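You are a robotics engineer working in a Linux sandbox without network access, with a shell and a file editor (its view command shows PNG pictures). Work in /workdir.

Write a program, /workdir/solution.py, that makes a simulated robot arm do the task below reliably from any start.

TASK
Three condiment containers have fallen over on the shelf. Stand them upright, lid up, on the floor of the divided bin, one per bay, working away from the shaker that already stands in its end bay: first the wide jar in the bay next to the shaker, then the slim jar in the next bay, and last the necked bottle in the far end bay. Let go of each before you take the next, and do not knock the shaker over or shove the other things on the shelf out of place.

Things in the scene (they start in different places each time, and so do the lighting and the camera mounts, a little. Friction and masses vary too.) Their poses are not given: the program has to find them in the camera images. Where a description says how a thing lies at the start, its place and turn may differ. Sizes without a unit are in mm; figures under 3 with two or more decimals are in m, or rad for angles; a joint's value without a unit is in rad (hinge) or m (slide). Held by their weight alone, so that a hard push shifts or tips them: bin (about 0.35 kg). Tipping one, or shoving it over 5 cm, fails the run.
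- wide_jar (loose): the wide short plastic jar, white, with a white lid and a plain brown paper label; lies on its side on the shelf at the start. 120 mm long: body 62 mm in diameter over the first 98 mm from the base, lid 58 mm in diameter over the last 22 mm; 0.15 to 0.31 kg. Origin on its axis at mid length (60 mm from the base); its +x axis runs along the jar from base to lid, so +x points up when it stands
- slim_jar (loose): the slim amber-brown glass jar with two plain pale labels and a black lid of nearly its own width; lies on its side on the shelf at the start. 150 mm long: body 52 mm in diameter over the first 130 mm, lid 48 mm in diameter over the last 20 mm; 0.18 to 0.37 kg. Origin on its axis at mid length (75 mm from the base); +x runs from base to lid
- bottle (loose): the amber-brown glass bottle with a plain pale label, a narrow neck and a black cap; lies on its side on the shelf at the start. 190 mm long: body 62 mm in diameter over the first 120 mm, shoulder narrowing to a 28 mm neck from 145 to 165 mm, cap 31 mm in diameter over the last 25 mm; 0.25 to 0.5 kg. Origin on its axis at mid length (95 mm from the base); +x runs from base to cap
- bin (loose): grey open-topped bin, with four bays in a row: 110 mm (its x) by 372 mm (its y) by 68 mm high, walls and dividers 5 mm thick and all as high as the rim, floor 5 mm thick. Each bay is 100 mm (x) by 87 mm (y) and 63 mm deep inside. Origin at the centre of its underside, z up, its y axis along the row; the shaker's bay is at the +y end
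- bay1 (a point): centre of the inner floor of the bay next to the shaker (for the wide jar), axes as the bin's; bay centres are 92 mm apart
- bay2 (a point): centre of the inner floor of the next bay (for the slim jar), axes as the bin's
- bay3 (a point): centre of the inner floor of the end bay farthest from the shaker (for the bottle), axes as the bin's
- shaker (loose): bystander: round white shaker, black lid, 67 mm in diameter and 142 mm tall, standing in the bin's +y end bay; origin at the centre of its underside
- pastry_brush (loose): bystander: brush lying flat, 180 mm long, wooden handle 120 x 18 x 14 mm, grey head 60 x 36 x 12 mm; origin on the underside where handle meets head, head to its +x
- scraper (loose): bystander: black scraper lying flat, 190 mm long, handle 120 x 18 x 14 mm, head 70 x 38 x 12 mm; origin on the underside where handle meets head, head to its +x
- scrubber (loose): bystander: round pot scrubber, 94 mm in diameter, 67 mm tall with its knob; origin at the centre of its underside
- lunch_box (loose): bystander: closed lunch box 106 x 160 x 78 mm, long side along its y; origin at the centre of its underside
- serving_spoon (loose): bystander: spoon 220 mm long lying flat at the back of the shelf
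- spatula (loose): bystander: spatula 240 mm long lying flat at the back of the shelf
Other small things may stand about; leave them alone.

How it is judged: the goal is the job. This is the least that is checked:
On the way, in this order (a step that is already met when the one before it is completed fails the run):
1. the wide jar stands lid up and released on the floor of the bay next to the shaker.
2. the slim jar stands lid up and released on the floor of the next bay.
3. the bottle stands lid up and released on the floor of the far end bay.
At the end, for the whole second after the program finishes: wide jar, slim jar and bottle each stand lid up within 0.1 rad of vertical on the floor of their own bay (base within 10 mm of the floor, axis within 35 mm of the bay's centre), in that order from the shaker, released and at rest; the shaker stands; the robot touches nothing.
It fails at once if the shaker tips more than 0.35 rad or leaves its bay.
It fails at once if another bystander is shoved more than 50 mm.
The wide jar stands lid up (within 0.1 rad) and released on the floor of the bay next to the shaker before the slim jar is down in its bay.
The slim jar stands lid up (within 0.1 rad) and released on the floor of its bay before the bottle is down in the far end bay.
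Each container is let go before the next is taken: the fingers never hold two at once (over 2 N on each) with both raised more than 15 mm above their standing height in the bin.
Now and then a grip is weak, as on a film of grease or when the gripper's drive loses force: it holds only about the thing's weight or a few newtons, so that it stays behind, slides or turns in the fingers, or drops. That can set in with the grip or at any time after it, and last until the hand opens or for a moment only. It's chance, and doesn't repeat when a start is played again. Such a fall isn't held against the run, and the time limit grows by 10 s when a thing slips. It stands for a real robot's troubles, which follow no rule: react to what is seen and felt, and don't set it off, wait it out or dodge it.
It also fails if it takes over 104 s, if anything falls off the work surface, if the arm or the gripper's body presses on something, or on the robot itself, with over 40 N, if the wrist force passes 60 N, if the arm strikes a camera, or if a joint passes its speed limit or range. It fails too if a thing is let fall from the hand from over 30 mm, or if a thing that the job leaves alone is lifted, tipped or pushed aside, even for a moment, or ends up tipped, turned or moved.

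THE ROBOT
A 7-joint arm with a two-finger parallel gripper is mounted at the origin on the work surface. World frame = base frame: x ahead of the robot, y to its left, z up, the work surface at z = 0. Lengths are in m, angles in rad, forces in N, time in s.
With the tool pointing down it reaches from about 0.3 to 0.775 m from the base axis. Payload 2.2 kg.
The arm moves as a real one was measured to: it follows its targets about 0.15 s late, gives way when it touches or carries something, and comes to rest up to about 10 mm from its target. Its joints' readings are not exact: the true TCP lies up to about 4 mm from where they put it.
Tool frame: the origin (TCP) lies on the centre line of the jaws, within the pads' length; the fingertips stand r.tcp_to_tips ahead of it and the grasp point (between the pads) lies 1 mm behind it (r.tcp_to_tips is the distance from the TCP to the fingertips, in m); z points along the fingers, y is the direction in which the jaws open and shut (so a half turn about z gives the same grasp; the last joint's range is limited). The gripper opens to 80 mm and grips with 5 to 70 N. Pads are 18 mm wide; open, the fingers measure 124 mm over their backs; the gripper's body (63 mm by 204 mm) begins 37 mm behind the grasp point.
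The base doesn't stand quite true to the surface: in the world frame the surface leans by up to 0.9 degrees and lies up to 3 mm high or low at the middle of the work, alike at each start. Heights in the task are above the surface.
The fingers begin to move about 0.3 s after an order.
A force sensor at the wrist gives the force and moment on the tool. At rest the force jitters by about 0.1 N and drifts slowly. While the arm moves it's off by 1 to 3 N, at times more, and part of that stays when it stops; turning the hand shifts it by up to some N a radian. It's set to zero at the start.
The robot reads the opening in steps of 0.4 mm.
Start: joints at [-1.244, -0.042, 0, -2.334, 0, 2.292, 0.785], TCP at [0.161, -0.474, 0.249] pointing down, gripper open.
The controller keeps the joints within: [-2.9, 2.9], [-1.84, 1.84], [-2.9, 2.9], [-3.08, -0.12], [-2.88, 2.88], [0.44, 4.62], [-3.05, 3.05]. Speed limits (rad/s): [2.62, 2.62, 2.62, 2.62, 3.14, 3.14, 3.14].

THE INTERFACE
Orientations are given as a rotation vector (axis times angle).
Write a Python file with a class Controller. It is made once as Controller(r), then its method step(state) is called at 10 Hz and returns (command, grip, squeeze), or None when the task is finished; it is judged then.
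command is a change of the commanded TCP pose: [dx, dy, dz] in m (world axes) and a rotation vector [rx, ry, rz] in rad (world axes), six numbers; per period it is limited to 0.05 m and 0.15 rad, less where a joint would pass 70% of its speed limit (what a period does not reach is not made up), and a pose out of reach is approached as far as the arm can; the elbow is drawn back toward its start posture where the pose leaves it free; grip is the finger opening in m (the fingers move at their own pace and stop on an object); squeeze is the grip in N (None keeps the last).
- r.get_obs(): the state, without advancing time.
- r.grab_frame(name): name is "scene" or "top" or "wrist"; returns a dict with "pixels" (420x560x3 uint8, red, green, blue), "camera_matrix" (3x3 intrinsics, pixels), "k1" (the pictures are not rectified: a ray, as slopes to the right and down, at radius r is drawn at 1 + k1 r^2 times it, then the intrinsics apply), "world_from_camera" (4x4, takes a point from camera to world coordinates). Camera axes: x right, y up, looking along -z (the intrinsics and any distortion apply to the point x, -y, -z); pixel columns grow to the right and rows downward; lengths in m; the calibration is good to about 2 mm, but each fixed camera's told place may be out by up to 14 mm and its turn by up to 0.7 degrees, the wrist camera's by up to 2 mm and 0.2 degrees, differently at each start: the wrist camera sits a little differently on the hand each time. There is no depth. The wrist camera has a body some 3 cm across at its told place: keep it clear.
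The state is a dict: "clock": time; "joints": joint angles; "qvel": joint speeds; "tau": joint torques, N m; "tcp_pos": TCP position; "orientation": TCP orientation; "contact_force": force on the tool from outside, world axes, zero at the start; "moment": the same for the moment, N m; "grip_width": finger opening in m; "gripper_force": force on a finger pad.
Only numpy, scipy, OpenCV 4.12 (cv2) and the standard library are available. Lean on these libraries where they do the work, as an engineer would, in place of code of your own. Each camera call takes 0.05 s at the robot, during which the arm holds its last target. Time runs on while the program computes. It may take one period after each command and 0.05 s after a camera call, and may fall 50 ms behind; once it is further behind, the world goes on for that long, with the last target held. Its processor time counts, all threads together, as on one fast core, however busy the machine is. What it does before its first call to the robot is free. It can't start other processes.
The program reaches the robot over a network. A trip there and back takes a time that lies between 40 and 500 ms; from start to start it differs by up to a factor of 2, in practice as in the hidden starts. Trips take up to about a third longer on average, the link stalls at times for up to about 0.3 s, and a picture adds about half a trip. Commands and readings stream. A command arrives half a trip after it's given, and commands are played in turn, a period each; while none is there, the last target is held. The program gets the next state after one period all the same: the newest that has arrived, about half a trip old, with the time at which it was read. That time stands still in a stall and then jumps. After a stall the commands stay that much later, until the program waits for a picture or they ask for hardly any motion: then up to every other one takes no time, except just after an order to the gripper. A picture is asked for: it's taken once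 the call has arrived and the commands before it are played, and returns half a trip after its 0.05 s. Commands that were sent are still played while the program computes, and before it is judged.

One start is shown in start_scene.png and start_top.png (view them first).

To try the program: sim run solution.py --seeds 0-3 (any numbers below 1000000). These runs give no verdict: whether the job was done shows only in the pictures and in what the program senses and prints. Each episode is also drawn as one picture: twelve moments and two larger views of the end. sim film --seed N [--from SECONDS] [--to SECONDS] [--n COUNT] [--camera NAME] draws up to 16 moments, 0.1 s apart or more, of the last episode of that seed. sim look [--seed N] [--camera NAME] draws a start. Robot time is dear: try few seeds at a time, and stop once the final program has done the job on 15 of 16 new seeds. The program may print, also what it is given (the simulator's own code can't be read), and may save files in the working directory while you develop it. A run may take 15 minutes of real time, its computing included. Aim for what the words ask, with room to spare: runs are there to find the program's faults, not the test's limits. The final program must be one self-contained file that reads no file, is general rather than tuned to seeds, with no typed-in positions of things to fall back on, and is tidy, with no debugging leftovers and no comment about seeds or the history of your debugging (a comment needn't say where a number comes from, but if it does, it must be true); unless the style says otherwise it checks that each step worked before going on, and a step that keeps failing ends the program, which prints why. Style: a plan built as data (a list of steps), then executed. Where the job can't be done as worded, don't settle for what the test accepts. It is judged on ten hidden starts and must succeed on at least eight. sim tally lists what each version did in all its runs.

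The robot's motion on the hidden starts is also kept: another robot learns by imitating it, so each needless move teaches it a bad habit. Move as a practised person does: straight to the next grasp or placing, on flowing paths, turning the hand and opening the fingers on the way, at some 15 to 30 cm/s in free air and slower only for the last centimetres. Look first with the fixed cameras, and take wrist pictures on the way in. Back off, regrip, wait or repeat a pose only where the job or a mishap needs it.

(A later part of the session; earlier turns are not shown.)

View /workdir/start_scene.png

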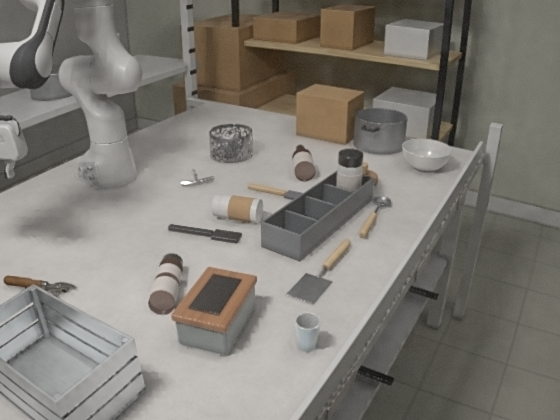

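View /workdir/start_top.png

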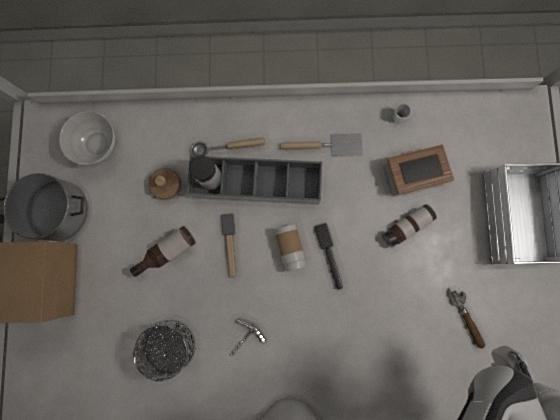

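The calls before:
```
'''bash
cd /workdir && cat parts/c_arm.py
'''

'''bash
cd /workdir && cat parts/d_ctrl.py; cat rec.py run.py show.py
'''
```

```text

# ---------------------------------------------------------------- the arm and the hand
# A hand pose is (x, y, z, yaw, roll, lean). With no roll or lean the tool points down and its
# camera side faces the heading `yaw`; lean tips the wrist toward that side. Yaw is not wrapped,
# so it also says which way round the last joint is wound.

PERIOD = 0.1
LINKS = ((0, 0.333, 0), (0, 0, -1), (0, 0.316, 1), (0.0825, 0, 1), (-0.0825, 0.384, -1),
         (0, 0, 1), (0.088, 0, 1))      # modified DH: length, offset, twist in quarter turns
WRIST_TO_TCP = 0.2112
JOINT_LOW = np.array([-2.9, -1.84, -2.9, -3.08, -2.88, 0.44, -3.05])
JOINT_HIGH = np.array([2.9, 1.84, 2.9, -0.12, 2.88, 4.62, 3.05])
JOINT_SPEED = 0.55 * np.array([2.62, 2.62, 2.62, 2.62, 3.14, 3.14, 3.14])
ELBOW_PULL = 0.6 * np.array([0, 1, 1, 1, 1, 1, 0])      # toward the start posture, per second

SPEED, TURN_SPEED, ACCELERATION = 0.27, 1.3, 0.7
LOOK_SPEED, TOUCH_SPEED = 0.08, 0.03
OPEN, SQUEEZE = 0.08, 70.0
GRASP_TO_TCP = 0.001
POINT_DOWN = Rotation.from_euler("x", np.pi)


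def hand_turn(hand):
    return Rotation.from_euler("ZXY", hand[..., 3:]) * POINT_DOWN


def hand_frame(hand):
    return frame(hand_turn(hand).as_matrix(), hand[:3])


def hand_pose(tool, near_yaw):
    """The hand pose of a tool frame, wound as near to `near_yaw` as it can be."""
    yaw, roll, lean = (Rotation.from_matrix(tool[:3, :3]) * POINT_DOWN).as_euler("ZXY")
    return np.r_[tool[:3, 3], near_yaw + (yaw - near_yaw + np.pi) % (2 * np.pi) - np.pi, roll, lean]


def shifted(hand, move):
    return hand + np.r_[move, 0, 0, 0]


def away(hand):
    """The direction in which the hand leaves what lies between its open fingers."""
    return unit(0.6 * Z - hand_frame(hand)[:3, 2])


def arm_kinematics(joints):
    """TCP positions, rotations and Jacobians for rows of joint angles."""
    turn, place = np.tile(np.eye(3), (len(joints), 1, 1)), np.zeros((len(joints), 3))
    axes, origins = [], []
    for (length, offset, twist), cos, sin in zip(LINKS, np.cos(joints.T), np.sin(joints.T)):
        x, y, z = turn.transpose(2, 0, 1)
        if twist:
            y, z = twist * z, -twist * y
        place = place + length * x + offset * z
        turn = np.stack([cos[:, None] * x + sin[:, None] * y, cos[:, None] * y - sin[:, None] * x, z], -1)
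        axes.append(z)
        origins.append(place)
    place, axes = place + WRIST_TO_TCP * turn[..., 2], np.stack(axes, 1)
    jacobian = np.concatenate([np.cross(axes, place[:, None] - np.stack(origins, 1)), axes], -1)
    return place, turn @ about(Z, -np.pi / 4), jacobian.transpose(0, 2, 1)


def step_times(paths):
    """Seconds that each step of the path(s) takes at full speed."""
    steps = np.diff(paths, axis=-2)
    return np.maximum(np.linalg.norm(steps[..., :3], axis=-1) / SPEED,
                      np.linalg.norm(steps[..., 3:], axis=-1) / TURN_SPEED)


def predict_joints(joints, posture, paths):
    """The joint angles with which the robot would follow each path."""
    def solve(jacobian, error, wish):
        return wish + (jacobian.mT @ np.linalg.solve(
            jacobian @ jacobian.mT + 1e-4 * np.eye(6), error[..., None] - jacobian @ wish[..., None]))[..., 0]

    joints, track = np.broadcast_to(joints, (len(paths), 7)), []
    times = np.pad(step_times(paths), ((0, 0), (1, 0)))
    turns = hand_turn(paths.reshape(-1, 6)).as_matrix().reshape(*paths.shape[:2], 3, 3)
    for k in range(paths.shape[1]):
        place, turn, jacobian = arm_kinematics(joints)
        error = np.hstack([paths[:, k, :3] - place,
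                           Rotation.from_matrix(turns[:, k] @ turn.mT).as_rotvec()])
        step = solve(jacobian, error, ELBOW_PULL * (posture - joints) * np.minimum(1.3 * times[:, k, None], 1))
        allowed = np.clip(step, JOINT_LOW + 0.02 - joints, JOINT_HIGH - 0.02 - joints)
        if (stopped := allowed != step).any():      # the other joints make up for one at its stop
            allowed += solve(jacobian * ~stopped[:, None], (jacobian @ (step - allowed)[..., None])[..., 0], 0 * step)
        joints = joints + allowed
        track.append(joints)
    return np.stack(track, 1)


def finger_corners(opening, side):
    """Corners of one finger in the tool frame."""
    return np.array([(x, side * (opening / 2 + y), z) for x in (-0.0105, 0.0105)
                     for y, z in ((0, 0.008), (0.014, 0.008), (0.022, -0.015), (0.022, -0.038),
                                  (0, -0.038))])


def hand_spheres(camera):
    """Rows (x, y, z, radius) in the tool frame that cover the open hand, wrist and camera."""
    body = itertools.product((-0.0235, 0.0235), np.linspace(-0.094, 0.094, 11), (-0.046, -0.07, -0.095))
    wrist = ((-0.115, 0.045), (-0.16, 0.048), (-0.21, 0.058), (-0.26, 0.055))
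    return np.array([(*corner, 0.0) for side in (-1, 1) for corner in finger_corners(OPEN, side)]
                    + [(*spot, 0.009) for spot in body] + [(0, 0, z, radius) for z, radius in wrist]
                    + [(*camera, 0.026)])


def container_spheres(thing, held):
    """Spheres in the tool frame that cover a container held at the pose `held`."""
    rim = container_outline(thing, held)[:12]
    along = np.arange(thing.radius, thing.length, 0.02)
    return np.vstack([np.column_stack([rim, np.zeros(12)]),
                      np.column_stack([carry(held, np.outer(along, X)), thing.radius_at(along)])])


def container_block(thing, pose):
    axis, middle = pose[:3, 0], carry(pose, thing.length / 2 * X)
    level, upright = np.hypot(*axis[:2]), abs(axis[2])
    return Block(*middle[:2], heading(axis), thing.length / 2 * level, thing.radius * (1 - upright),
                 thing.radius * upright, middle[2] + thing.length / 2 * upright + thing.radius * level)


def clearance(hands, spheres, blocks):
    """For each hand pose, the least distance from its spheres to the blocks and the table."""
    flat = hands.reshape(-1, 6)
    points = (flat[:, None, :3] + spheres[:, :3] @ hand_turn(flat).as_matrix().mT).astype(np.float32)
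    least = points[..., 2] + 0.003
    for block in blocks:
        near = points[..., 2] - spheres[:, 3] < block.top + 0.04
        x, y, z = (points[near] - np.float32((block.x, block.y, block.top))).T
        cos, sin = np.cos(block.yaw), np.sin(block.yaw)
        x, y = abs(cos * x + sin * y) - block.half_x, abs(cos * y - sin * x) - block.half_y
        beside = signed_distance(x, y) - block.rounding
        least[near] = np.minimum(least[near], signed_distance(beside, z))
    return (least - spheres[:, 3]).min(axis=1).reshape(hands.shape[:-1])


def crowding(gap, wanted):
    """The cost of passing with less than the wanted gap."""
    return 12 * (np.maximum(wanted - gap, 0) / wanted) ** 2


# ---------------------------------------------------------------- paths

def spline(control, count):
    """Points on the smooth curve that follows control poses (given along the first axis)."""
    knots = np.r_[0, 0, np.linspace(0, 1, len(control) - 1), 1, 1]
    return BSpline(knots, np.array(control), 2)(np.linspace(0, 1, count))


def curve(control, count=48):
    """A smooth path from the first to the last control pose, in steps of equal duration."""
    dense = spline(control, 150)
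    clock = np.r_[0, np.cumsum(step_times(dense) + 1e-9)]
    return resample(dense, clock, np.linspace(0, clock[-1], count))


def resample(path, clock, times):
    return np.column_stack([np.interp(times, clock, column) for column in path.T])


# A flight sets off along the vector `leave` and comes in from `arrive`. Its style gives the share
# of the yaw and of the lean that is done at each control pose. Yawing while the tool points down
# keeps the wrist from winding up where tool and forearm would line up.
Flight = namedtuple("Flight", "start end leave arrive styles")
EVENLY = ((0, 0, 0.15, 0.55, 0.95, 1), (0, 0, 0.15, 0.55, 0.95, 1))
YAW_FIRST = ((0, 0, 0.25, 0.9, 1, 1), (0, 0, 0.2, 0.3, 0.9, 1))
YAW_MIDWAY = ((0, 0, 0.0, 0.45, 0.97, 1), (0, 0, 0.7, 0.78, 0.9, 1))
LEAN_FIRST = ((0, 0, 0.1, 0.5, 0.95, 1), (0, 0, 0.6, 1, 1, 1))


def arc(flight, style, rise=0.0, inward=0.0):
    """Control poses of a flight; it bends away from the robot's base if it would pass near."""
    start, end, (yawed, leant) = flight.start, flight.end, style
    out, back = start[:3] + flight.leave, end[:3] + flight.arrive
    middle = (out + back) / 2
    radius = np.hypot(*middle[:2])
    swerve = rise * Z + middle * (1, 1, 0) / radius * (max(0.0, 0.46 - radius) - inward)
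    places = [start[:3], start[:3] + flight.leave / 2, 0.85 * out + 0.15 * back + 0.8 * swerve,
              middle + swerve, back + 0.5 * rise * Z, end[:3]]
    return np.hstack([places, start[3:] + np.column_stack([yawed, yawed, leant]) * (end - start)[3:]])


def strain(paths, joints):
    """The cost of each track of joint angles: its travel, and nearing stops or awkward postures."""
    def excess(values, limit):
        return np.maximum(values.max(axis=1) - limit, 0)

    steps = abs(np.diff(joints, axis=1))
    room = np.minimum(joints - JOINT_LOW, JOINT_HIGH - joints).min(axis=2)
    return (0.4 * np.linalg.norm(steps, axis=2).sum(axis=1)
            + excess(steps.max(axis=2) / (step_times(paths) + 0.03), 2.0)
            + (excess(-room, -0.2) / 0.15) ** 2
            + (excess(joints[..., 3], -1.0) / 0.2) ** 2             # elbow stretched
            + (excess(abs(joints[..., 4]), 1.7) / 0.3) ** 2         # forearm twisted
            + (excess(joints[:, -4:, 5], 3.3) / 0.15) ** 2)         # wrist bent backward


def rate_flights(flights, joints, posture, finals=None):
    """Each flight's cost in its best style, that style, and the joint angles that it ends with.

    `finals` are poses to which the flights go straight on.
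    """
    count = len(flights[0].styles)
    controls = np.array([arc(flight, style) for flight in flights for style in flight.styles])
    paths = spline(controls.swapaxes(0, 1), 26).swapaxes(0, 1)
    if finals is not None:
        onward = np.linspace(paths[:, -1], np.repeat(finals, count, axis=0), 5, axis=1)
        paths = np.concatenate([paths, onward[:, 1:]], axis=1)
    tracks = predict_joints(np.repeat(np.broadcast_to(joints, (len(flights), 7)), count, axis=0), posture, paths)
    costs = strain(paths, tracks).reshape(-1, count) + 0.2 * (np.arange(count) > 0)
    best = costs.argmin(axis=1)
    return (costs.min(axis=1), [flights[0].styles[k] for k in best],
            tracks[count * np.arange(len(flights)) + best, -1])


def route(flight, style, spheres, blocks):
    """The flattest of a few arcs for a flight that keeps clear of the blocks."""
    rated = []
    for rise, inward in ((0, 0), (0.035, 0), (0.02, 0.05), (0.08, 0), (0.07, 0.07), (0.15, 0.03)):
        path = curve(arc(flight, style, rise, inward))
        gaps = clearance(path, spheres, blocks)
        leeway = 0.002 + 0.1 * np.linspace(0, 1, len(gaps))
        wanted = np.minimum(max(gaps[0], 0) + leeway, max(gaps[-1], 0) + leeway[::-1]).clip(max=0.025)
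        crowded = crowding(gaps, wanted).max()
        rated.append((crowded + 8 * (rise + inward), path))
        if crowded < 0.3:
            break
    return min(rated, key=lambda option: option[0])[1]


def timed(path, joints, first_speed, last_speed):
    """One pose of the path for each period, within the limits of speed and acceleration."""
    joint_steps = abs(np.diff(joints, axis=0))
    near_stop = np.minimum(joints - JOINT_LOW, JOINT_HIGH - joints)[1:] < 0.03
    shortest = np.maximum(step_times(path),
                          (joint_steps * np.where(near_stop, 5, 1) / JOINT_SPEED).max(axis=1))
    length = step_times(path) * SPEED + 1e-9
    limit = np.r_[first_speed, (length / (shortest + 1e-9))[1:], last_speed]
    bend = np.linalg.norm(np.diff(np.diff(path[:, :3], axis=0) / length[:, None], axis=0), axis=1)
    limit[1:-1] = np.minimum(limit[1:-1], np.sqrt(ACCELERATION * length[1:] / (bend + 1e-9)))
    distance = np.r_[0, np.cumsum(length)]
    if last_speed <= TOUCH_SPEED:
        limit = np.minimum(limit, np.interp(distance[-1] - distance, (0, 0.012, 0.06),
                                            (last_speed, 0.045, SPEED)))
    speed = np.sqrt((limit ** 2 + 2 * ACCELERATION * abs(distance[:, None] - distance)).min(axis=1))
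    clock = np.r_[0, np.cumsum(2 * length / (speed[1:] + speed[:-1]))]
    return resample(path, clock, np.linspace(0, clock[-1], int(np.ceil(clock[-1] / PERIOD)) + 1)[1:])


# ---------------------------------------------------------------- grasps and placings

Grasp = namedtuple("Grasp", "grip flipped roll")
LOOK_BACK = 0.10        # how far from the grasp the wrist camera takes its picture
RIM_GAP = 0.028         # between a carried container's base and the bin's rim
FRONT = 0.10            # how far before its bay a carried container's hold is checked
LIFT, RETREAT = 0.08, 0.09


def bay_floor(bin_pose, bay):
    return carry(bin_pose, np.array([0, BAY_Y[bay], BIN_FLOOR]))


def grasp_frame(pose, grasp):
    """The tool frame for a grasp of the container at `pose`."""
    turn = (about(X, grasp.roll) @ about(Y, grasp.grip.lean) @ about(X, np.pi)
            @ about(Z, np.pi * grasp.flipped))
    return pose @ frame(turn, grasp.grip.at * X + (GRASP_TO_TCP - grasp.grip.short) * turn[:, 2])


def standing_hand(held, base, yaw):
    """The hand pose that stands a container, held at `held`, upright with its base at `base`."""
    hand = np.array([0, 0, 0, yaw, 0, -np.arctan2(held[0, 0], -held[2, 0])])
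    return shifted(hand, base - carry(hand_frame(hand), held[:3, 3]))


def rate_placings(held, base, spheres, blocks):
    """The few best hand poses for standing a container at `base`, as (cost, hand pose)."""
    yaws = np.arange(-2.6, 3.8, 0.2)
    first = standing_hand(held, np.zeros(3), 0.0)
    turns = Rotation.from_euler("z", yaws[:, None])
    hands = np.column_stack([base + turns.apply(first[:3]), yaws, np.tile(first[4:], (len(yaws), 1))])
    backed = hands + np.pad(turns.apply(away(first)) * RETREAT / 2, ((0, 0), (0, 3)))
    wrists = hands[:, :3] - WRIST_TO_TCP * hand_turn(hands).as_matrix()[..., 2]
    stretch = np.maximum(np.hypot(wrists[:, 0], wrists[:, 1]) - 0.6, 0)
    gaps = clearance(np.stack([hands, backed]), spheres, blocks).min(axis=0)
    costs = crowding(gaps, 0.018) + (stretch / 0.1) ** 2
    return [(costs[k], hands[k]) for k in np.argsort(costs)[:5]]


def nearness(start, end):
    """From 0 for a flight of no length to 1 for one of a second or more."""
    return min(1.0, step_times(np.array([start, end]))[0])


def free_flight(start, end, back):
    size = nearness(start, end)
    return Flight(start, end, 0.02 * size * Z, 0.05 * size * back, (EVENLY, YAW_FIRST, YAW_MIDWAY, LEAN_FIRST))


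def flight_to_grasp(start, hand):
    return free_flight(start, shifted(hand, LOOK_BACK * away(hand)), away(hand))


def flight_to_bay(start, placing, bin_pose, lift):
    """Ends in front of the bay, with the container upright and higher than the rim."""
    aside = np.clip(0.3 * (start - placing)[:3] @ bin_pose[:3, 1], -0.06, 0.02)
    front = bin_pose[:3, :3] @ (-FRONT, aside, 0)
    end = shifted(placing, front + (BIN_HEIGHT - BIN_FLOOR + RIM_GAP) * Z)
    return Flight(start, end, lift * Z, nearness(start, end) * (0.15 * front + 0.01 * Z), (EVENLY, YAW_FIRST))


Handling = namedtuple("Handling", "cost grasp hand style yaw carry_style")


def choose_handling(thing, pose, bin_pose, arm, spheres, blocks):
    """The grasp and the placing that leave most room and ask least of the arm."""
    lying = abs(pose[2, 0]) < 0.6
    rolls = (0, -0.1, 0.1, -0.2, 0.2, -0.32, 0.32) if lying else np.arange(-np.pi, np.pi, np.pi / 8)
    grasps = [Grasp(*g) for g in itertools.product(thing.grips, (0, 1), rolls)
              if not lying or g[0].lean < 1]
    hands = np.array([hand_pose(grasp_frame(pose, grasp), 0.5) for grasp in grasps])
    aways = np.pad(unit(0.6 * Z - hand_turn(hands).as_matrix()[..., 2]), ((0, 0), (0, 3)))
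    gaps = clearance(hands + aways * np.array([0, 0.03, LOOK_BACK])[:, None, None], spheres, blocks)
    costs = (crowding(gaps.min(axis=0), 0.015) + (hands[:, 4] / 0.22) ** 2
             + [grasp.grip.penalty + 2.5 * grasp.flipped for grasp in grasps])

    picks = [(k, hands[k] + (0, 0, 0, 2 * np.pi * wind, 0, 0))
             for k in np.argsort(costs)[:12] for wind in (-1, 0, 1)]
    picks = [(k, hand) for k, hand in picks if -3.0 < hand[3] - heading(hand) < 4.1]
    reaching, styles, arrivals = rate_flights([flight_to_grasp(arm.target, hand) for _, hand in picks],
                                              arm.joints, arm.posture, [hand for _, hand in picks])
    reaching += [costs[k] for k, _ in picks]

    options, placings = [], {}
    for n in np.argsort(reaching)[:8]:
        grasp = grasps[picks[n][0]]
        if grasp[:2] not in placings:
            held = np.linalg.inv(grasp_frame(pose, grasp)) @ pose
            placings[grasp[:2]] = rate_placings(held, bay_floor(bin_pose, thing.bay), spheres, blocks)
        options += [(n, reaching[n] + cost, placing) for cost, placing in placings[grasp[:2]]]
    numbers, so_far, placings = map(np.array, zip(*options))
    carrying, carry_styles, _ = rate_flights(
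        [flight_to_bay(picks[n][1], placing, bin_pose, LIFT) for n, placing in zip(numbers, placings)],
        arrivals[numbers], arm.posture, placings)
    best = np.argmin(so_far + carrying)
    n = numbers[best]
    return Handling((so_far + carrying)[best], grasps[picks[n][0]], picks[n][1], styles[n],
                    placings[best, 3], carry_styles[best])
```

```text

# ---------------------------------------------------------------- driving the arm

SIDEWAYS = np.array([1, 1, 0, 1, 1, 1])     # trims everything but the height


class Arm:
    """Streams hand poses to the robot and trims out what it sags and sticks.

    Its generators yield one command per period; `state` is renewed between them.
    """
    TURN_WEIGHT = np.array([1, 1, 1, 0.15, 0.15, 0.15])     # metres per radian, to compare errors

    def __init__(self, state):
        self.state = state
        self.posture = np.array(state["joints"])
        self.target = hand_pose(self.tool, self.posture[0] - self.posture[6] + np.pi / 4)
        self.sent = deque([self.tool] * 8, maxlen=8)
        self.trim = np.zeros(6)
        self.opening = OPEN
        self.trimmed_at, self.off_track = state["clock"], 0.0

    @property
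    def tool(self):
        return frame(Rotation.from_rotvec(self.state["orientation"]).as_matrix(), self.state["tcp_pos"])

    @property
    def joints(self):
        return np.array(self.state["joints"])

    @property
    def width(self):
        return self.state["grip_width"]

    @property
    def force(self):
        return np.array(self.state["contact_force"])

    @property
    def distance(self):
        return np.linalg.norm(self.tool[:3, 3] - self.target[:3])

    @staticmethod
    def difference(goal, pose):
        turn = Rotation.from_matrix(goal[..., :3, :3] @ pose[:3, :3].T)
        return np.concatenate([goal[..., :3, 3] - pose[:3, 3], turn.as_rotvec()], axis=-1)

    def learn_trim(self, freedom):
        """Compares the arm with the command that it is answering now, whatever the lag."""
        if self.state["clock"] == self.trimmed_at:
            return
        self.trimmed_at = self.state["clock"]
        errors = self.difference(np.array(self.sent), self.tool)[1:-2] - self.trim
        errors = resample(errors, np.arange(len(errors)), np.arange(0, len(errors) - 0.99, 0.1))
        sizes = np.linalg.norm(errors * self.TURN_WEIGHT, axis=1)
        pace = np.linalg.norm((errors[0] - errors[-1]) * self.TURN_WEIGHT) / (4 * PERIOD)
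        self.trim += errors[np.argmin(sizes)] * freedom * np.interp(pace, (0.08, 0.18), (0.35, 0.04))
        self.off_track = sizes.min()

    def send(self, target, freedom=1.0):
        self.learn_trim(freedom)
        self.target, last = target, self.sent[-1]
        goal = frame(about(self.trim[3:], 1.0) @ hand_turn(target).as_matrix(), target[:3] + self.trim[:3])
        command = self.difference(goal, last)
        command /= max(1.0, np.linalg.norm(command[:3]) / 0.045, np.linalg.norm(command[3:]) / 0.148)
        self.sent.append(frame(about(command[3:], 1.0) @ last[:3, :3], last[:3, 3] + command[:3]))
        return command, self.opening, SQUEEZE

    def paused(self):
        """Notes that the commands sent so far have all been played."""
        self.sent.extend([self.sent[-1]] * 5)
        self.trimmed_at = self.state["clock"]

    def follow(self, path, first_speed, last_speed, stop=lambda: None, freedom=1.0):
        """Moves along a path; ends early with the reason if `stop` gives one."""
        coarse = np.unique(np.r_[0:len(path):3, len(path) - 1])
        joints = predict_joints(self.joints, self.posture, path[None, coarse])[0]
        for target in timed(path, resample(joints, coarse, np.arange(len(path))), first_speed, last_speed):
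            yield self.send(target, freedom)
            if reason := stop():
                return reason
        return None

    def hold(self, seconds, until=lambda: None, freedom=0.0):
        """Keeps the target until `until` gives a reason, or for `seconds` at most."""
        for _ in range(round(seconds / PERIOD)):
            yield self.send(self.target, freedom)
            if reason := until():
                return reason
        return None


# ---------------------------------------------------------------- the steps

FOUND = 0.27            # the least score of a fit that is believed
EMPTY = 0.02            # fingers closer than this hold nothing
STICTION = 0.003        # how far short of its command a slow descent stops


class Controller:
    def __init__(self, robot):
        self.robot = robot
        self.commands = self.execute(PLAN)
        self.arm = self.home = self.mount = self.spheres = None
        self.camera_shift = {"top": np.zeros(3), "scene": np.zeros(3), "wrist": np.zeros(3)}
        self.anchored = False       # whether the wrist camera has corrected the fixed ones yet
        self.bin, self.clutter, self.poses = None, [], {}
        self.placed, self.disturbed = set(), set()
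        self.handling = None
        self.held = self.held_width = None      # the container in the tool frame, and its width
        self.in_air = False

    def step(self, state):
        if self.arm is None:
            self.arm = Arm(state)
            self.home = self.arm.target
        self.arm.state = state
        return next(self.commands, None)

    def execute(self, plan):
        todo, mishaps = deque(plan), dict.fromkeys(CONTAINERS, 0)
        while todo:
            action, thing = todo.popleft()
            if thing in self.placed:
                continue
            try:
                yield from getattr(self, action)(thing)
            except Mishap as mishap:
                self.report(f"{action} failed: {mishap}")
                if thing is None or mishaps[thing] == MAX_MISHAPS:
                    self.report("giving up")
                    return
                mishaps[thing] += 1
                todo = deque([Step(again, thing) for again in RECOVERY]
                             + [step for step in todo if step.thing is not thing])
        self.report("all three containers stand in their bays")

    def report(self, text):
        print(f"{self.arm.state['clock']:.1f} s: {text}")

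    # ---- what is known of the scene

    def look(self, camera):
        view = View(self.robot.grab_frame(camera), self.camera_shift[camera])
        self.arm.paused()
        if camera == "wrist" and self.mount is not None:
            for side in (-1, 1):
                view.cover(carry(self.tool_in(view), finger_corners(self.arm.width - 0.004, side)))
        return view

    def tool_in(self, wrist_view):
        return wrist_view.pose @ np.linalg.inv(self.mount)

    def shaker(self):
        """A block that holds the shaker wherever it stands in its bay."""
        x, y, z = bay_floor(self.bin, 0)
        return Block(x, y, heading(self.bin[:3, 0]), *(BAY_HALF - SHAKER_RADIUS) * 0.7, SHAKER_RADIUS,
                     z + SHAKER_HEIGHT)

    def blocks(self, but=None):
        x, y, z = self.bin[:3, 3]
        return [Block(x, y, heading(self.bin[:3, 0]), *BIN_HALF, 0.0, z + BIN_HEIGHT), self.shaker(),
                *(container_block(thing, pose) for thing, pose in self.poses.items() if thing is not but),
                *self.clutter]

    def behind_bin(self, view, points):
        """Which of the points the bin's walls hide from a camera."""
        def bay(p):
            inside = (abs(p[:, :2]) < BIN_HALF).all(axis=1)
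            return np.where(inside, np.floor(p[:, 1] / (BAY_Y[0] - BAY_Y[1])), np.inf)

        local, eye = (carry(np.linalg.inv(self.bin), p) for p in (points, view.eye))
        at_rim = local + (eye - local) * ((BIN_HEIGHT - local[:, 2:]) / (eye[2] - local[:, 2:]))
        return (local[:, 2] < BIN_HEIGHT) & (bay(local) != bay(at_rim))

    def anchor(self, shift):
        """Moves all that the fixed cameras saw by the error that the wrist camera shows in them."""
        for pose in (self.bin, *self.poses.values()):
            pose[:3, 3] += shift
        self.clutter = [b._replace(x=b.x + shift[0], y=b.y + shift[1], top=b.top + shift[2])
                        for b in self.clutter]
        self.camera_shift["top"] += shift
        self.camera_shift["scene"] += shift
        self.anchored = True

    def refit_bin(self, view, spread=0.005):
        """Corrects the bin's pose from a picture, if that shows enough of it."""
        view.cover(block_corners(self.shaker()._replace(half_x=0, half_y=0, rounding=0.028))[1::2].repeat(2, axis=0)
                   - np.tile([[0, 0, 0], [0, 0, SHAKER_HEIGHT - BIN_HEIGHT]], (4, 1)))
        for thing, pose in self.poses.items():
            outline = container_outline(thing, pose)
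            outline[:, 2] = outline[:, 2].clip(min=BIN_HEIGHT if thing in self.placed else 0)
            view.cover(outline)
        fit = fit_edges(bin_edges, self.bin, [view], (spread, spread, 0.001, 0.002, 0.002, 0.008))
        if fit.seen >= 25 and fit.score > 0.5:
            self.bin = fit.pose

    def from_bay_floor(self, thing):
        """How far a container's base is beside and above its bay's centre, and its tilt."""
        pose = np.linalg.inv(self.bin) @ self.poses[thing]
        x, y, z = pose[:3, 3] - (0, BAY_Y[thing.bay], BIN_FLOOR)
        return np.hypot(x, y), z, np.arccos(np.clip(pose[2, 0], -1, 1))

    def seen_standing(self, thing, view):
        """Whether a picture shows the container upright on the floor of its bay."""
        guess = axis_frame(bay_floor(self.bin, thing.bay), Z)
        fit = fit_container(thing, guess, [view], (0.008, 0.008, 0.003, 0.03, 0.03, 0.01), hides=self.behind_bin)
        colours = colour_match(thing, fit.pose[None, :3, 3], fit.pose[None, :3, 0], view, self.behind_bin)[0]
        if fit.seen < 50 or fit.score < 0.5 or colours < 0.25:
            return False
        self.poses[thing] = fit.pose
        beside, above, tilt = self.from_bay_floor(thing)
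        return beside < 0.035 and abs(above) < 0.015 and tilt < 0.1

    def measure(self, thing, view):
        """Fits the container in a wrist picture; returns how far it is from where it was thought."""
        guess, hides = self.poses[thing], self.behind_bin
        spread = (0.01, 0.01, 0.008, 0.08, 0.08, 0.1) if thing in self.disturbed else (
            0.011, 0.011, 0.004, 0.02, 0.02, 0.07)
        fit = fit_container(thing, guess, [view], spread, hides=hides)
        doubtful, fit = fit.score < 0.62, judge(thing, fit, [view], hides)
        if doubtful or fit.score < 0.4:
            fit = max(fit, find_anyhow(thing, view, self.bin, hides), key=lambda f: f.score)
        if fit.score < FOUND:
            raise Mishap(f"the {thing.name} is not where it was seen")
        mark, axis = np.mean(thing.telling_band[:2]) * X, fit.pose[:3, 0]
        shift, turn = carry(fit.pose, mark) - carry(guess, mark), np.arccos(min(axis @ guess[:3, 0], 1))
        if not self.anchored and thing not in self.disturbed:
            self.anchor(shift)
        swing = Rotation.align_vectors(axis, guess[:3, 0])[0].as_matrix()
        self.poses[thing] = (frame(swing @ guess[:3, :3], fit.pose[:3, 3]) if turn < 0.3
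                             else axis_frame(fit.pose[:3, 3], axis))
        return np.linalg.norm(shift), turn

    def slipped(self):
        return "slipped" if abs(self.arm.width - self.held_width) > 0.003 else None

    def check_hold(self, thing):
        """Measures how the container sits in the fingers, and the bin beyond it."""
        if self.slipped():
            yield from self.arm.hold(0.6, lambda: self.arm.width < EMPTY)
        if self.arm.width < EMPTY:
            raise Mishap(f"the {thing.name} slipped out of the fingers")
        wrist = self.look("wrist")
        tool, lid = self.tool_in(wrist), thing.length * X
        fit = fit_held(thing, self.held, tool, [wrist])
        moved = np.linalg.norm(carry(fit.pose, lid) - carry(tool @ self.held, lid))
        if fit.score < 0.35 or moved > 0.006 or self.slipped():
            self.report(f"the {thing.name} has moved in the fingers")
            scene, wrist = self.look("scene"), self.look("wrist")
            tool = self.tool_in(wrist)
            fit = search_held(thing, tool, wrist, scene, self.behind_bin)
            if fit.score < 0.2:
                raise Mishap(f"the {thing.name} cannot be made out in the fingers")
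        self.held, self.held_width = centred(np.linalg.inv(tool) @ fit.pose), self.arm.width
        self.poses[thing] = tool @ self.held
        self.refit_bin(wrist)

    # ---- the steps of the plan

    def survey(self, _):
        """Finds the bin, the containers and the clutter with the fixed cameras."""
        top, scene, wrist = (self.look(camera) for camera in ("top", "scene", "wrist"))
        self.mount = np.linalg.inv(self.arm.tool) @ wrist.pose
        self.spheres = hand_spheres(self.mount[:3, 3])
        found = find_bin(top)
        if found.score < 0.3:
            raise Mishap("the top camera does not show the bin")
        self.bin = found.pose
        found = fit_edges(bin_edges, self.bin, [scene], (0.015, 0.015, 0.004, 0.005, 0.005, 0.012))
        self.camera_shift["scene"] = self.bin[:3, 3] - found.pose[:3, 3]
        scene.pose[:3, 3] += self.camera_shift["scene"]
        for thing in CONTAINERS:
            fits = find_lying(thing, top, scene)
            if not fits or fits[0].score < FOUND:
                raise Mishap(f"the top camera does not show the {thing.name}")
            self.poses[thing] = fits[0].pose
        self.clutter = find_clutter(top, [bin_corners(self.bin), *(
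            container_outline(thing, pose) for thing, pose in self.poses.items())])
        yield from ()

    def reach(self, thing):
        """Flies to just short of the grasp and measures the container with the wrist camera."""
        arm = self.arm
        for _ in range(4):
            self.handling = choose_handling(thing, self.poses[thing], self.bin, arm, self.spheres,
                                            self.blocks(but=thing))
            path = route(flight_to_grasp(arm.target, self.handling.hand), self.handling.style,
                         self.spheres, self.blocks())
            yield from arm.follow(path, LOOK_SPEED, LOOK_SPEED)
            view = self.look("wrist")
            shift, turn = self.measure(thing, view)
            if shift < (0.008 if thing in self.disturbed else 0.04) and turn < 0.3:
                self.refit_bin(view)
                return
        raise Mishap(f"the {thing.name} does not stay where it is seen")

    def grip(self, thing):
        arm, grasp = self.arm, self.handling.grasp
        hand = hand_pose(grasp_frame(self.poses[thing], grasp), arm.target[3])
        back, rest = away(hand), arm.force
        above = (arm.target - hand)[:3] @ back * back
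        path = curve([arm.target, shifted(hand, 0.65 * above), shifted(hand, 0.35 * above), hand])
        arm.trim[2] = -STICTION
        if (yield from arm.follow(path, LOOK_SPEED, TOUCH_SPEED,
                                  lambda: np.linalg.norm(arm.force - rest) > 12, freedom=SIDEWAYS)):
            raise Mishap(f"the hand met something on its way to the {thing.name}")
        if arm.off_track > 0.003 or not 0.003 < arm.distance < 0.013:
            yield from arm.hold(1.0, lambda: arm.distance < 0.003, freedom=1.0)
        arm.opening = 0.0
        yield from arm.hold(0.4, freedom=1.0)
        wanted = 2 * thing.radius_at(grasp.grip.at)
        firm = yield from arm.hold(1.0, lambda: arm.state["gripper_force"] > 0.5 * SQUEEZE)
        if abs(arm.width - wanted) > 0.006 or not firm:
            raise Mishap(f"the fingers hold {arm.width * 1000:.0f} mm with {arm.state['gripper_force']:.0f} N")
        self.held, self.held_width = centred(np.linalg.inv(arm.tool) @ self.poses[thing]), arm.width

    def bring(self, thing):
        """Lifts the container and turns it upright on the way to the front of its bay."""
        arm = self.arm
        base = carry(np.linalg.inv(self.bin), self.poses[thing][:3, 3])
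        lift = LIFT + BIN_HEIGHT * ((abs(base[:2]) < BIN_HALF).all() and base[2] < BIN_HEIGHT)
        self.in_air = True

        def watch():
            if not self.slipped():
                self.poses[thing] = arm.tool @ self.held
            return self.slipped()

        for _ in range(4):
            placing = standing_hand(self.held, bay_floor(self.bin, thing.bay), self.handling.yaw)
            path = route(flight_to_bay(arm.target, placing, self.bin, lift), self.handling.carry_style,
                         np.vstack([self.spheres, container_spheres(thing, self.held)]), self.blocks(but=thing))
            interrupted = yield from arm.follow(path, TOUCH_SPEED, LOOK_SPEED, watch)
            yield from self.check_hold(thing)
            if not interrupted and (hand_frame(arm.target) @ self.held)[2, 0] > np.cos(0.15):
                return
            lift = 0.01
        raise Mishap(f"the {thing.name} keeps turning in the fingers")

    def lower(self, thing):
        """Moves over the bay and down until the container is felt to touch the floor."""
        arm = self.arm
        for _ in range(3):
            hand = standing_hand(self.held, bay_floor(self.bin, thing.bay), arm.target[3])
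            beside, above, _ = self.from_bay_floor(thing)
            if beside < 0.012 and above < BIN_HEIGHT - BIN_FLOOR - 0.01:
                control = [arm.target, (arm.target + hand) / 2]
            else:
                over = shifted(hand, (BIN_HEIGHT - BIN_FLOOR + RIM_GAP) * Z)
                control = [arm.target, np.r_[(arm.target + over)[:2] / 2, over[2:]], over, shifted(over, -0.025 * Z)]
            outcome = yield from self.descend(thing, control + [hand])
            above = self.from_bay_floor(thing)[1]
            if outcome == "touched" and above < 0.012:
                self.bin[2, 3] += np.clip(above, -0.003, 0.003)
                break
            self.report(f"the {thing.name} {outcome} on its way down")
            yield from self.check_hold(thing)
            beside, above, _ = self.from_bay_floor(thing)
            if beside < 0.03 and above < 0.012:
                break
        else:
            raise Mishap(f"the {thing.name} does not go into its bay")
        self.in_air = False

    def descend(self, thing, control):
        """Follows control poses down and a little beyond, until the load rests on something."""
        arm, forces = self.arm, [self.arm.force[2]]

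        def outcome():
            if self.slipped():
                return "slipped"
            self.poses[thing] = arm.tool @ self.held
            forces.append(arm.force[2])
            near = arm.tool[2, 3] < control[-1][2] + 0.01
            return "touched" if forces[-1] - np.median(forces) > (2.5 if near else 6.0) else None

        result = yield from arm.follow(curve(control[:-1] + [shifted(control[-1], -0.005 * Z)]),
                                       LOOK_SPEED, TOUCH_SPEED, outcome, freedom=SIDEWAYS)
        for _ in range(12):
            if result:
                return result
            yield arm.send(shifted(arm.target, -0.0015 * Z), freedom=0.0)
            result = outcome()
        return result or "met nothing"

    def release(self, thing):
        yield from self.let_go()
        if self.arm.width < OPEN - 0.005:
            raise Mishap(f"the fingers do not let go of the {thing.name}")

    def let_go(self):
        arm = self.arm
        arm.opening = OPEN
        yield from arm.hold(0.4)
        yield from arm.follow(np.linspace(arm.target, shifted(arm.target, RETREAT * away(arm.target)), 16),
                              TOUCH_SPEED, LOOK_SPEED, freedom=0.0)

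    def confirm(self, thing):
        """Checks that the container stands in its bay."""
        view = self.look("wrist")
        if not self.seen_standing(thing, view) and not self.seen_standing(thing, self.look("scene")):
            raise Mishap(f"the {thing.name} does not stand in its bay")
        self.placed.add(thing)
        self.refit_bin(view, spread=0.003)
        yield from ()

    def find_again(self, thing):
        """Frees the hand and looks for the container: from here, from above, then from aside."""
        arm = self.arm
        self.disturbed.add(thing)
        if self.in_air and arm.width > EMPTY:
            yield from self.put_back(thing)
        self.in_air = False
        if arm.tool[2, 3] < 0.1 or arm.width > EMPTY and arm.opening < OPEN:
            yield from self.let_go()
        arm.opening = OPEN
        x, y, _ = carry(self.poses[thing], thing.length / 2 * X)
        above = np.array([x, y, 0.3, np.clip(arm.target[3], heading((x, y)) - 1.5, heading((x, y)) + 2.5), 0, -0.2])
        above[:2] -= 0.02 * about(Z, above[3])[:2, 0]
        for vantage, cameras in ((None, ["wrist"]), (above, ["wrist", "scene", "top"]), (self.home, ["top", "scene"])):
            if vantage is not None:
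                yield from self.fly(vantage, self.spheres, self.blocks())
            for camera in cameras:
                view = self.look(camera)
                if self.seen_standing(thing, view):
                    self.placed.add(thing)
                    return
                for other in self.poses.keys() - {thing}:
                    view.cover(container_outline(other, self.poses[other]))
                fit = find_anyhow(thing, view, self.bin, self.behind_bin)
                if fit.score > FOUND + 0.08 and fit.seen > 60:
                    self.poses[thing] = axis_frame(fit.pose[:3, 3], fit.pose[:3, 0])
                    return
        raise Mishap(f"the {thing.name} is nowhere to be seen")

    def fly(self, end, spheres, blocks):
        arm = self.arm
        flight = free_flight(arm.target, end, 0.2 * Z)._replace(leave=np.clip(end[2] - arm.target[2], 0.02, 0.1) * Z)
        style = rate_flights([flight], arm.joints, arm.posture)[1][0]
        yield from arm.follow(route(flight, style, spheres, blocks), TOUCH_SPEED, LOOK_SPEED)

    def put_back(self, thing):
        """Lays a badly held container down where it was taken from."""
        hand = self.handling.hand
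        yield from self.fly(shifted(hand, 0.13 * Z), np.vstack([self.spheres, container_spheres(thing, self.held)]),
                            self.blocks(but=thing))
        self.held_width = self.arm.width
        yield from self.descend(thing, [self.arm.target, shifted(hand, 0.06 * Z), hand])

# ======== recorder (development only)
import pickle as _pk, time as _tm
_Base = Controller
_fe = fit_edges
class _Robot:
    def __init__(s, r, c): s.r, s.c = r, c
    def grab_frame(s, n):
        f = s.r.grab_frame(n); s.c._fr.append(dict(f, name=n, t=s.c.arm.state['clock'], act=s.c._act, width=s.c.arm.width, fits=[], bin=None if s.c.bin is None else s.c.bin.copy(), held=s.c.held, poses={t.name:p.copy() for t,p in s.c.poses.items()}, shift=dict(s.c.camera_shift))); return f
class Controller(_Base):
    def __init__(s, r):
        global fit_container, fit_edges, choose_handling
        s._fr, s._log, s._act = [], [], None
        super().__init__(_Robot(r, s))
        for a in set(RECOVERY) | {'survey'}:
            def wrap(a=a, f=getattr(s, a)):
                def g(t):
                    s._act = (a, t and t.name)
                    return (yield from f(t))
                return g
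            setattr(s, a, wrap())
        j = judge
        def jj(thing, fit, views, *a):
            o = j(thing, fit, views, *a); s._fr[-1]['fits'].append((thing.name, o.pose.copy(), o.score, fit.score, o.seen)); return o
        globals()['judge'] = jj
        def fe(model, *a, **k):
            o = _fe(model, *a, **k)
            if model is bin_edges: s._fr[-1]['fits'].append(('bin', o.pose.copy(), o.score, o.score, o.seen))
            return o
        fit_edges = fe
        ch = choose_handling
        def c2(*a):
            o = ch(*a); print('  plan', a[0].name, 'cost %.1f' % o[0], tuple(o[1].grip), o[1][1:], np.round(o[2], 2), 'yaw %.1f' % o.yaw); return o
        choose_handling = c2
    def step(s, st):
        t = _tm.process_time()
        try: o = super().step(st)
        except Exception:
            import traceback; print(traceback.format_exc()); o = None
        s._log.append(dict(st, act=s._act, target=s.arm.target.copy(), trim=s.arm.trim.copy(), opening=s.arm.opening, cpu=_tm.process_time() - t, held=s.held))
        if o is None or st['clock'] > 100:
            k = int(abs(s._fr[0]['world_from_camera'][0, 3]) * 1e7); print('KEY', k)
            s._log[-1]['end'] = {n: s.robot.r.grab_frame(n) for n in ('top', 'scene')}
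            _pk.dump((s._log, s._fr), open(f'/workdir/data/k{k}.pkl', 'wb')); return None
        return o
import sys,subprocess,re,os
subprocess.run(['sh','/workdir/build.sh'])
o=subprocess.run(['sim','run','dev.py','--seeds',sys.argv[1]],capture_output=True,text=True,cwd='/workdir');o=o.stdout+o.stderr
seed=None
for l in o.splitlines():
    m=re.match(r'seed (\d+):',l)
    if m: seed=m[1]
    m=re.search(r'KEY (\d+)',l)
    if m: os.replace(f'/workdir/data/k{m[1]}.pkl',f'/workdir/data/r{seed}.pkl')
    elif 'printed:' not in l: print(l.replace('(forces smoothed over 0.04 s; joint_speed as a share of its limit)',''))
import pickle,sys
from solution import *
np.set_printoptions(precision=1,suppress=True,linewidth=220)
log,fr=pickle.load(open(f'data/r{sys.argv[1]}.pkl','rb'))
t0,t1=map(float,sys.argv[2:4])
for l in log:
    if t0<=l['clock']<=t1:
        tool=frame(Rotation.from_rotvec(l['orientation']).as_matrix(),l['tcp_pos']);e=Arm.difference(hand_frame(l['target']),tool)
        print('%.2f'%l['clock'],l['act'][0][:5],'z%.0f'%(l['tcp_pos'][2]*1000),'e',e[:3]*1000,e[3:]*57.3,'tr',l['trim'][:3]*1000,'F',l['contact_force'],'w%.1f'%(l['grip_width']*1000),'g%.0f'%l['gripper_force'],'o%.0f'%(l['opening']*1000),'cpu%.2f'%l['cpu'] if l['cpu']>.05 else '')
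```

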